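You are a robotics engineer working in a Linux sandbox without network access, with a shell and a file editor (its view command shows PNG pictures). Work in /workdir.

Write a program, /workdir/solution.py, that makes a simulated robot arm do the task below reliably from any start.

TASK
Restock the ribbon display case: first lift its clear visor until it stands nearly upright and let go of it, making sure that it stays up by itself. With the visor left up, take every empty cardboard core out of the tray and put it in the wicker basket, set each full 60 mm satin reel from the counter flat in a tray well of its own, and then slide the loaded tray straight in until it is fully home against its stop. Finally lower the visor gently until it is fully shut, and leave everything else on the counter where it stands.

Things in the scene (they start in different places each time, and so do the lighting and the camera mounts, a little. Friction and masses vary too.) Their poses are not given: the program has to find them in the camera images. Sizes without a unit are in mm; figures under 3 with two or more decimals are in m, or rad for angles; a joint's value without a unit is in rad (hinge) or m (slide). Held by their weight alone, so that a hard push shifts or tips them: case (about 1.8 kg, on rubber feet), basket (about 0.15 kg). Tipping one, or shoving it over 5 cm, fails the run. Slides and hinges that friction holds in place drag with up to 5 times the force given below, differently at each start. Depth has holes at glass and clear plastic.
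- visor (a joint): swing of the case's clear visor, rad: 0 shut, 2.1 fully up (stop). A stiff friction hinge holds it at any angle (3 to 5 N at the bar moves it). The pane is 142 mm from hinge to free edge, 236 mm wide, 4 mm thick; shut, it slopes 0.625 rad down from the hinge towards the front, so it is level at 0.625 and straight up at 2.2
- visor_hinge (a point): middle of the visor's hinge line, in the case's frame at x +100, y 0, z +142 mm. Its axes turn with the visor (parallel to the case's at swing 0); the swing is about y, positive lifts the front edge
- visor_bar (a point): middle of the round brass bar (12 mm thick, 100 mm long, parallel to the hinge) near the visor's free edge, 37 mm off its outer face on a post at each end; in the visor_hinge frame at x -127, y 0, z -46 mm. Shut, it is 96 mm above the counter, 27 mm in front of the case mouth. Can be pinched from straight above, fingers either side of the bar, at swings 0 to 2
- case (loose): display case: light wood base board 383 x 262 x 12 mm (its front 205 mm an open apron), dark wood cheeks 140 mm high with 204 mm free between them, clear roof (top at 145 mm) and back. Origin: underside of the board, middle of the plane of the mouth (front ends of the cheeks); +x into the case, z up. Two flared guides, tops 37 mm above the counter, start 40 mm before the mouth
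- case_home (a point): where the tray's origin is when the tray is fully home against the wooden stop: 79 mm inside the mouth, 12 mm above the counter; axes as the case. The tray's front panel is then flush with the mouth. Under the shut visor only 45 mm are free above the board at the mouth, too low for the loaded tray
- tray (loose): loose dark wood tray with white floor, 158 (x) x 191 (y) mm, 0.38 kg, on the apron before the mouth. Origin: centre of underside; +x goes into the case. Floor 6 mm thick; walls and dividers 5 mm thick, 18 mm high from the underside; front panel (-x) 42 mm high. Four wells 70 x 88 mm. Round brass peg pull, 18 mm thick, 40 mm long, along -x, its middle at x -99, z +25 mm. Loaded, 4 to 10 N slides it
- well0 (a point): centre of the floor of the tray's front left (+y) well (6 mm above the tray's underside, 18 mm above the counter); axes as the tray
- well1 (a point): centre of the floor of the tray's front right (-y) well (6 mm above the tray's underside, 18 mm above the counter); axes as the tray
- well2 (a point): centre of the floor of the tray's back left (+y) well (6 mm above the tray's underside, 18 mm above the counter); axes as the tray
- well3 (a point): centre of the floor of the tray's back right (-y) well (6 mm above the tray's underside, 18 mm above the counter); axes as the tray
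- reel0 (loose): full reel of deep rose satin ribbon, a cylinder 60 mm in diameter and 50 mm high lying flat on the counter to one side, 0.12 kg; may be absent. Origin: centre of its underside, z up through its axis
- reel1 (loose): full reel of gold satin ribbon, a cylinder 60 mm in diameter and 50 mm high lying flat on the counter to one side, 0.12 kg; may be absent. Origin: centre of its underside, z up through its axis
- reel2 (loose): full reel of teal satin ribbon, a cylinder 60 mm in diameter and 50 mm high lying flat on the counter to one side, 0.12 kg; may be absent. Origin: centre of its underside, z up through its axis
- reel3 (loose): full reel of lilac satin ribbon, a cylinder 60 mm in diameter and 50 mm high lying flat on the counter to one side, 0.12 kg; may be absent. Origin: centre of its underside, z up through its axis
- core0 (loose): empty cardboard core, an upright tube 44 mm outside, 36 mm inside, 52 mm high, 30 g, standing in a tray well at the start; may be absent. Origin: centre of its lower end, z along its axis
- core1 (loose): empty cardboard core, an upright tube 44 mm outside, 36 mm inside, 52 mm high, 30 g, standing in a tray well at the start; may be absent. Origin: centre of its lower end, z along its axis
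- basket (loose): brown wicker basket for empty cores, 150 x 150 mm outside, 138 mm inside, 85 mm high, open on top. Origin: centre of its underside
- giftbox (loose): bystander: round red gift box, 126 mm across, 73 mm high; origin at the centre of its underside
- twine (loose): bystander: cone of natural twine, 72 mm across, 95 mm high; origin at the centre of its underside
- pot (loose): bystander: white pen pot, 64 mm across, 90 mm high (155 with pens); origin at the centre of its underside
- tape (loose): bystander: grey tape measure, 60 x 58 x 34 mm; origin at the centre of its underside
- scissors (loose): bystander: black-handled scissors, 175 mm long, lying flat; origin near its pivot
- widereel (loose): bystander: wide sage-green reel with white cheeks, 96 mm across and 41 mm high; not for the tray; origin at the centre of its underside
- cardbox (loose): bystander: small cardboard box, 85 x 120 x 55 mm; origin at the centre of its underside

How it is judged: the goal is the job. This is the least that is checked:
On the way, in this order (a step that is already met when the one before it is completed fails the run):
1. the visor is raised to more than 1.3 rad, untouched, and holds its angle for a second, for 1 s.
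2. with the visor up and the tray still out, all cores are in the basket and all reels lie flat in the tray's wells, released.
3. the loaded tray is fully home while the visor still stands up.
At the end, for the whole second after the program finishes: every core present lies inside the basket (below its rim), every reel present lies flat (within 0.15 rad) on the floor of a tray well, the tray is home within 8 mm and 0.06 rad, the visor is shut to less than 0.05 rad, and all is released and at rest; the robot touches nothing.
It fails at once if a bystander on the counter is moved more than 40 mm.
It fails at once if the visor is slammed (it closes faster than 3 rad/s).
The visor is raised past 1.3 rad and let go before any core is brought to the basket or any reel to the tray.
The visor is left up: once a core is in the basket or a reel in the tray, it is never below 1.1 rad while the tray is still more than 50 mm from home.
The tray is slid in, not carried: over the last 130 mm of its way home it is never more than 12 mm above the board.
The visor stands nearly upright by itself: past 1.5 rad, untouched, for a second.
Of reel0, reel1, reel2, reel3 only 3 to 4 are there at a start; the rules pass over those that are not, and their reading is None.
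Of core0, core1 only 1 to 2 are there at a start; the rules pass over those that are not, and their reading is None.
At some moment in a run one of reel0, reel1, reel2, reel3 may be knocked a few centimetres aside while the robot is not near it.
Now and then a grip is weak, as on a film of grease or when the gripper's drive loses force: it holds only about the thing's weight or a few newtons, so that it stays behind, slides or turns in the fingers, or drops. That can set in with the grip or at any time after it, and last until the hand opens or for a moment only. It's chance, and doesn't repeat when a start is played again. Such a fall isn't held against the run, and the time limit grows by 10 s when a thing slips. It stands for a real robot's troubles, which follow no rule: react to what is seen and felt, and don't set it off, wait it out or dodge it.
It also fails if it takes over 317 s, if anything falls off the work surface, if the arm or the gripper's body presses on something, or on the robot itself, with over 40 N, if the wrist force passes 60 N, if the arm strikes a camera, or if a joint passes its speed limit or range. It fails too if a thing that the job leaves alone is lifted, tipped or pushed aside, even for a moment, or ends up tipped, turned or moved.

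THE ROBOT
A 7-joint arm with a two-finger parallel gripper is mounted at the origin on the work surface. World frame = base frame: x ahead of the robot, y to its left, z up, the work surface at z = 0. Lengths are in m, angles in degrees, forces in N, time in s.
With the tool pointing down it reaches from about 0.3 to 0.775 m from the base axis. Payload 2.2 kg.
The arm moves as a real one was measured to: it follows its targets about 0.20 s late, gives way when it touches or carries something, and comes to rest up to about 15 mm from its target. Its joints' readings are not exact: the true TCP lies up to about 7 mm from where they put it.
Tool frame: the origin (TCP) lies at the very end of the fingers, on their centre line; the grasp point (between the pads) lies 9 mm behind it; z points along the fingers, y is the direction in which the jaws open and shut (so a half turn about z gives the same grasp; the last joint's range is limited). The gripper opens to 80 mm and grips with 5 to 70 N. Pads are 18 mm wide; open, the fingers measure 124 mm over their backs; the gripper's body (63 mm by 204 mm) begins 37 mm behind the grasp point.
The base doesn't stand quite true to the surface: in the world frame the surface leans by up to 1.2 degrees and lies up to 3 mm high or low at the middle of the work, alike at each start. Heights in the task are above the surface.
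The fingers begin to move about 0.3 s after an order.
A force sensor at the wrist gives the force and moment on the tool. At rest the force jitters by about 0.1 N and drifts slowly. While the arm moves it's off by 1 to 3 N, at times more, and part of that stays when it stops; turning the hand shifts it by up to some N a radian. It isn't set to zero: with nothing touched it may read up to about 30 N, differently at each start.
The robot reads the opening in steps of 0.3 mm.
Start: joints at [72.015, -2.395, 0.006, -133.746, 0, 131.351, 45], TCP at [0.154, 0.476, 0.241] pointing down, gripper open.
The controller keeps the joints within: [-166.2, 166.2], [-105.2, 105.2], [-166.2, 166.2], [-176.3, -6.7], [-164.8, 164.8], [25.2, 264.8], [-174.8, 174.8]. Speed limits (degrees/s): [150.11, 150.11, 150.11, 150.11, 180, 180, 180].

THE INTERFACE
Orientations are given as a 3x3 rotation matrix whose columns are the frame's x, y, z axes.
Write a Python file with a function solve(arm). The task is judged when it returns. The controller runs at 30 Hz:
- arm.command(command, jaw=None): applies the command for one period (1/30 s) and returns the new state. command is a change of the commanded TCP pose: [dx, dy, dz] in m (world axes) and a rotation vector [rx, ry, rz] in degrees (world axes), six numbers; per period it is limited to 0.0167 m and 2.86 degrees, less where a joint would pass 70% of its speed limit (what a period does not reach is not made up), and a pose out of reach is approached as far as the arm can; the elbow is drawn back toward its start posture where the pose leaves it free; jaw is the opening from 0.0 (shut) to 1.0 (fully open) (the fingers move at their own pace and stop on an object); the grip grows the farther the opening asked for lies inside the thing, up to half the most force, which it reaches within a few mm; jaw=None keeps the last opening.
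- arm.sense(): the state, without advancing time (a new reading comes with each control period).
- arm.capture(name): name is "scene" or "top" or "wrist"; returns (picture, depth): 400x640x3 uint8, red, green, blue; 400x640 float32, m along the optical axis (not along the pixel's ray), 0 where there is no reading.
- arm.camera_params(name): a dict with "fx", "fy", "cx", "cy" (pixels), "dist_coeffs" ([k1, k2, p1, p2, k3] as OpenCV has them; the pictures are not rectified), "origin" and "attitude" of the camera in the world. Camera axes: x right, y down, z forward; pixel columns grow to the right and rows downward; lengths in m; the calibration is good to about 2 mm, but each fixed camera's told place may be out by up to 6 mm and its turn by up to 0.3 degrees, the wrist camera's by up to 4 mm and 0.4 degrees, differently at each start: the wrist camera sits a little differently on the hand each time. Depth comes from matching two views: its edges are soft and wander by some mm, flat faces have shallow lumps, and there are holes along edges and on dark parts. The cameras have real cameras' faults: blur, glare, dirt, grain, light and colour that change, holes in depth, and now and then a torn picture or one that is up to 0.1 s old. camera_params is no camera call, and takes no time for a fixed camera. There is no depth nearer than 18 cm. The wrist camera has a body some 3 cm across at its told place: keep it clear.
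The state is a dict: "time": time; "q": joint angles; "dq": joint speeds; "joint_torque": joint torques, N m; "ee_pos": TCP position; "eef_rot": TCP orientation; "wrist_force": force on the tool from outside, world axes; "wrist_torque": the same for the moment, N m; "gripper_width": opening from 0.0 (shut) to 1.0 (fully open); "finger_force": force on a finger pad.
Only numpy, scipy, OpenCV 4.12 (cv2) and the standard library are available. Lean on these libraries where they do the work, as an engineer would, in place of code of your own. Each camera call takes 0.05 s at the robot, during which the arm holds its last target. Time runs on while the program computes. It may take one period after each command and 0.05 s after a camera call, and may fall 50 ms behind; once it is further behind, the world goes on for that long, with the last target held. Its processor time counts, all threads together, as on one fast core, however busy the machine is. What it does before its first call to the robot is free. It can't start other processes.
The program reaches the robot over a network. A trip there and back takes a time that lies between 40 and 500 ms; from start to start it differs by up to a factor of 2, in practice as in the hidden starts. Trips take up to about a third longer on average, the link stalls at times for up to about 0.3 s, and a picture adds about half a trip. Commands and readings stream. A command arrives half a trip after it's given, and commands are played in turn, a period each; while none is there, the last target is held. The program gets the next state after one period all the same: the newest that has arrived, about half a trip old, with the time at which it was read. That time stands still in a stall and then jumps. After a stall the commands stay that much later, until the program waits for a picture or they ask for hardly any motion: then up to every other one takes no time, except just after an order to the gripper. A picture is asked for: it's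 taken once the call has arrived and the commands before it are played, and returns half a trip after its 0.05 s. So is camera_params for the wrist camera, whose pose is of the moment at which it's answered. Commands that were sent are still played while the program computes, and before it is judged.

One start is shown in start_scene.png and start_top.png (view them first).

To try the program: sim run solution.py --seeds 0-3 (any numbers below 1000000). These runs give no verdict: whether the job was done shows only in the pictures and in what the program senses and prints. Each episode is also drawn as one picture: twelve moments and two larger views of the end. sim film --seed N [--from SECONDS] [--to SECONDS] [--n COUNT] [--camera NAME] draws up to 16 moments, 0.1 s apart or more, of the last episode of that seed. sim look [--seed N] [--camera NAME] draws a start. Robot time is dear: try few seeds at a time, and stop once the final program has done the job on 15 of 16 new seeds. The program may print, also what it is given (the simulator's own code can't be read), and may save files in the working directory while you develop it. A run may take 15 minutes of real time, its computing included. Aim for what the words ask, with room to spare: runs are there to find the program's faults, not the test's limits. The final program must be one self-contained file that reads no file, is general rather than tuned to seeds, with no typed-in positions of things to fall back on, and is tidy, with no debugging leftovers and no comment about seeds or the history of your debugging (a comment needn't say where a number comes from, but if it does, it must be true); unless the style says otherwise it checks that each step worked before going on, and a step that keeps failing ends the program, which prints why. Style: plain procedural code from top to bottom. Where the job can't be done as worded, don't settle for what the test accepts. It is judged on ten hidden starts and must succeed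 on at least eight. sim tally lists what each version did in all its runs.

View /workdir/start_scene.png

View /workdir/start_top.png

```bash
cd /workdir; ls -la; sim --help; sim run --help; sim look --help; sim film --help; nproc; python3 -V; python3 -c "import matplotlib"
```

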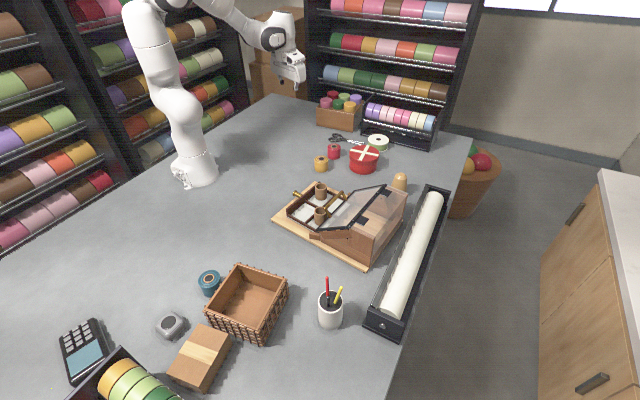

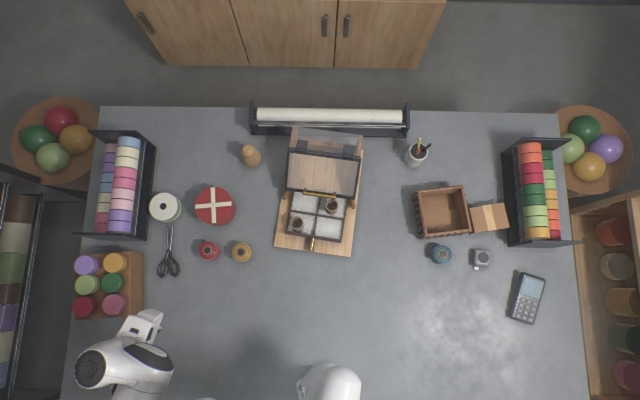

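```text
total 780
drwxr-xr-x  3 agent agent   4096 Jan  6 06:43 .
drwxr-xr-x 23 root  root    4096 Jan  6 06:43 ..
drwxr-xr-x  2 agent agent   4096 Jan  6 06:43 pics
-rw-r--r--  1 agent agent 485624 Jan  1  1970 start_scene.png
-rw-r--r--  1 agent agent 296112 Jan  1  1970 start_top.png
usage: sim [-h] {run,look,film,tally} ...

positional arguments:
  {run,look,film,tally}

options:
  -h, --help            show this help message and exit
usage: sim run [-h] [--seeds SEEDS] [--film] program

positional arguments:
  program

options:
  -h, --help     show this help message and exit
  --seeds SEEDS
  --film
usage: sim look [-h] [--seed SEED] [--camera CAMERA]

options:
  -h, --help       show this help message and exit
  --seed SEED
  --camera CAMERA
usage: sim film [-h] [--seed SEED] [--from START] [--to STOP] [--n N]
                [--camera CAMERA]

options:
  -h, --help       show this help message and exit
  --seed SEED
  --from START
  --to STOP
  --n N
  --camera CAMERA
4
Python 3.13.15
Traceback (most recent call last):
  File "<string>", line 1, in <module>
    import matplotlib
ModuleNotFoundError: No module named 'matplotlib'
```

```bash
cd /workdir; for s in 0 1 2 3 4 5; do sim look --seed $s --camera top; done; sim look --seed 0 --camera wrist; sim look --seed 0; ls pics; sim tally
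```

```text
picture: /workdir/pics/look_1.png
picture: /workdir/pics/look_2.png
picture: /workdir/pics/look_3.png
picture: /workdir/pics/look_4.png
picture: /workdir/pics/look_5.png
picture: /workdir/pics/look_6.png
picture: /workdir/pics/look_7.png
picture: /workdir/pics/look_8.png
look_1.png
look_2.png
look_3.png
look_4.png
look_5.png
look_6.png
look_7.png
look_8.png
no runs yet
```

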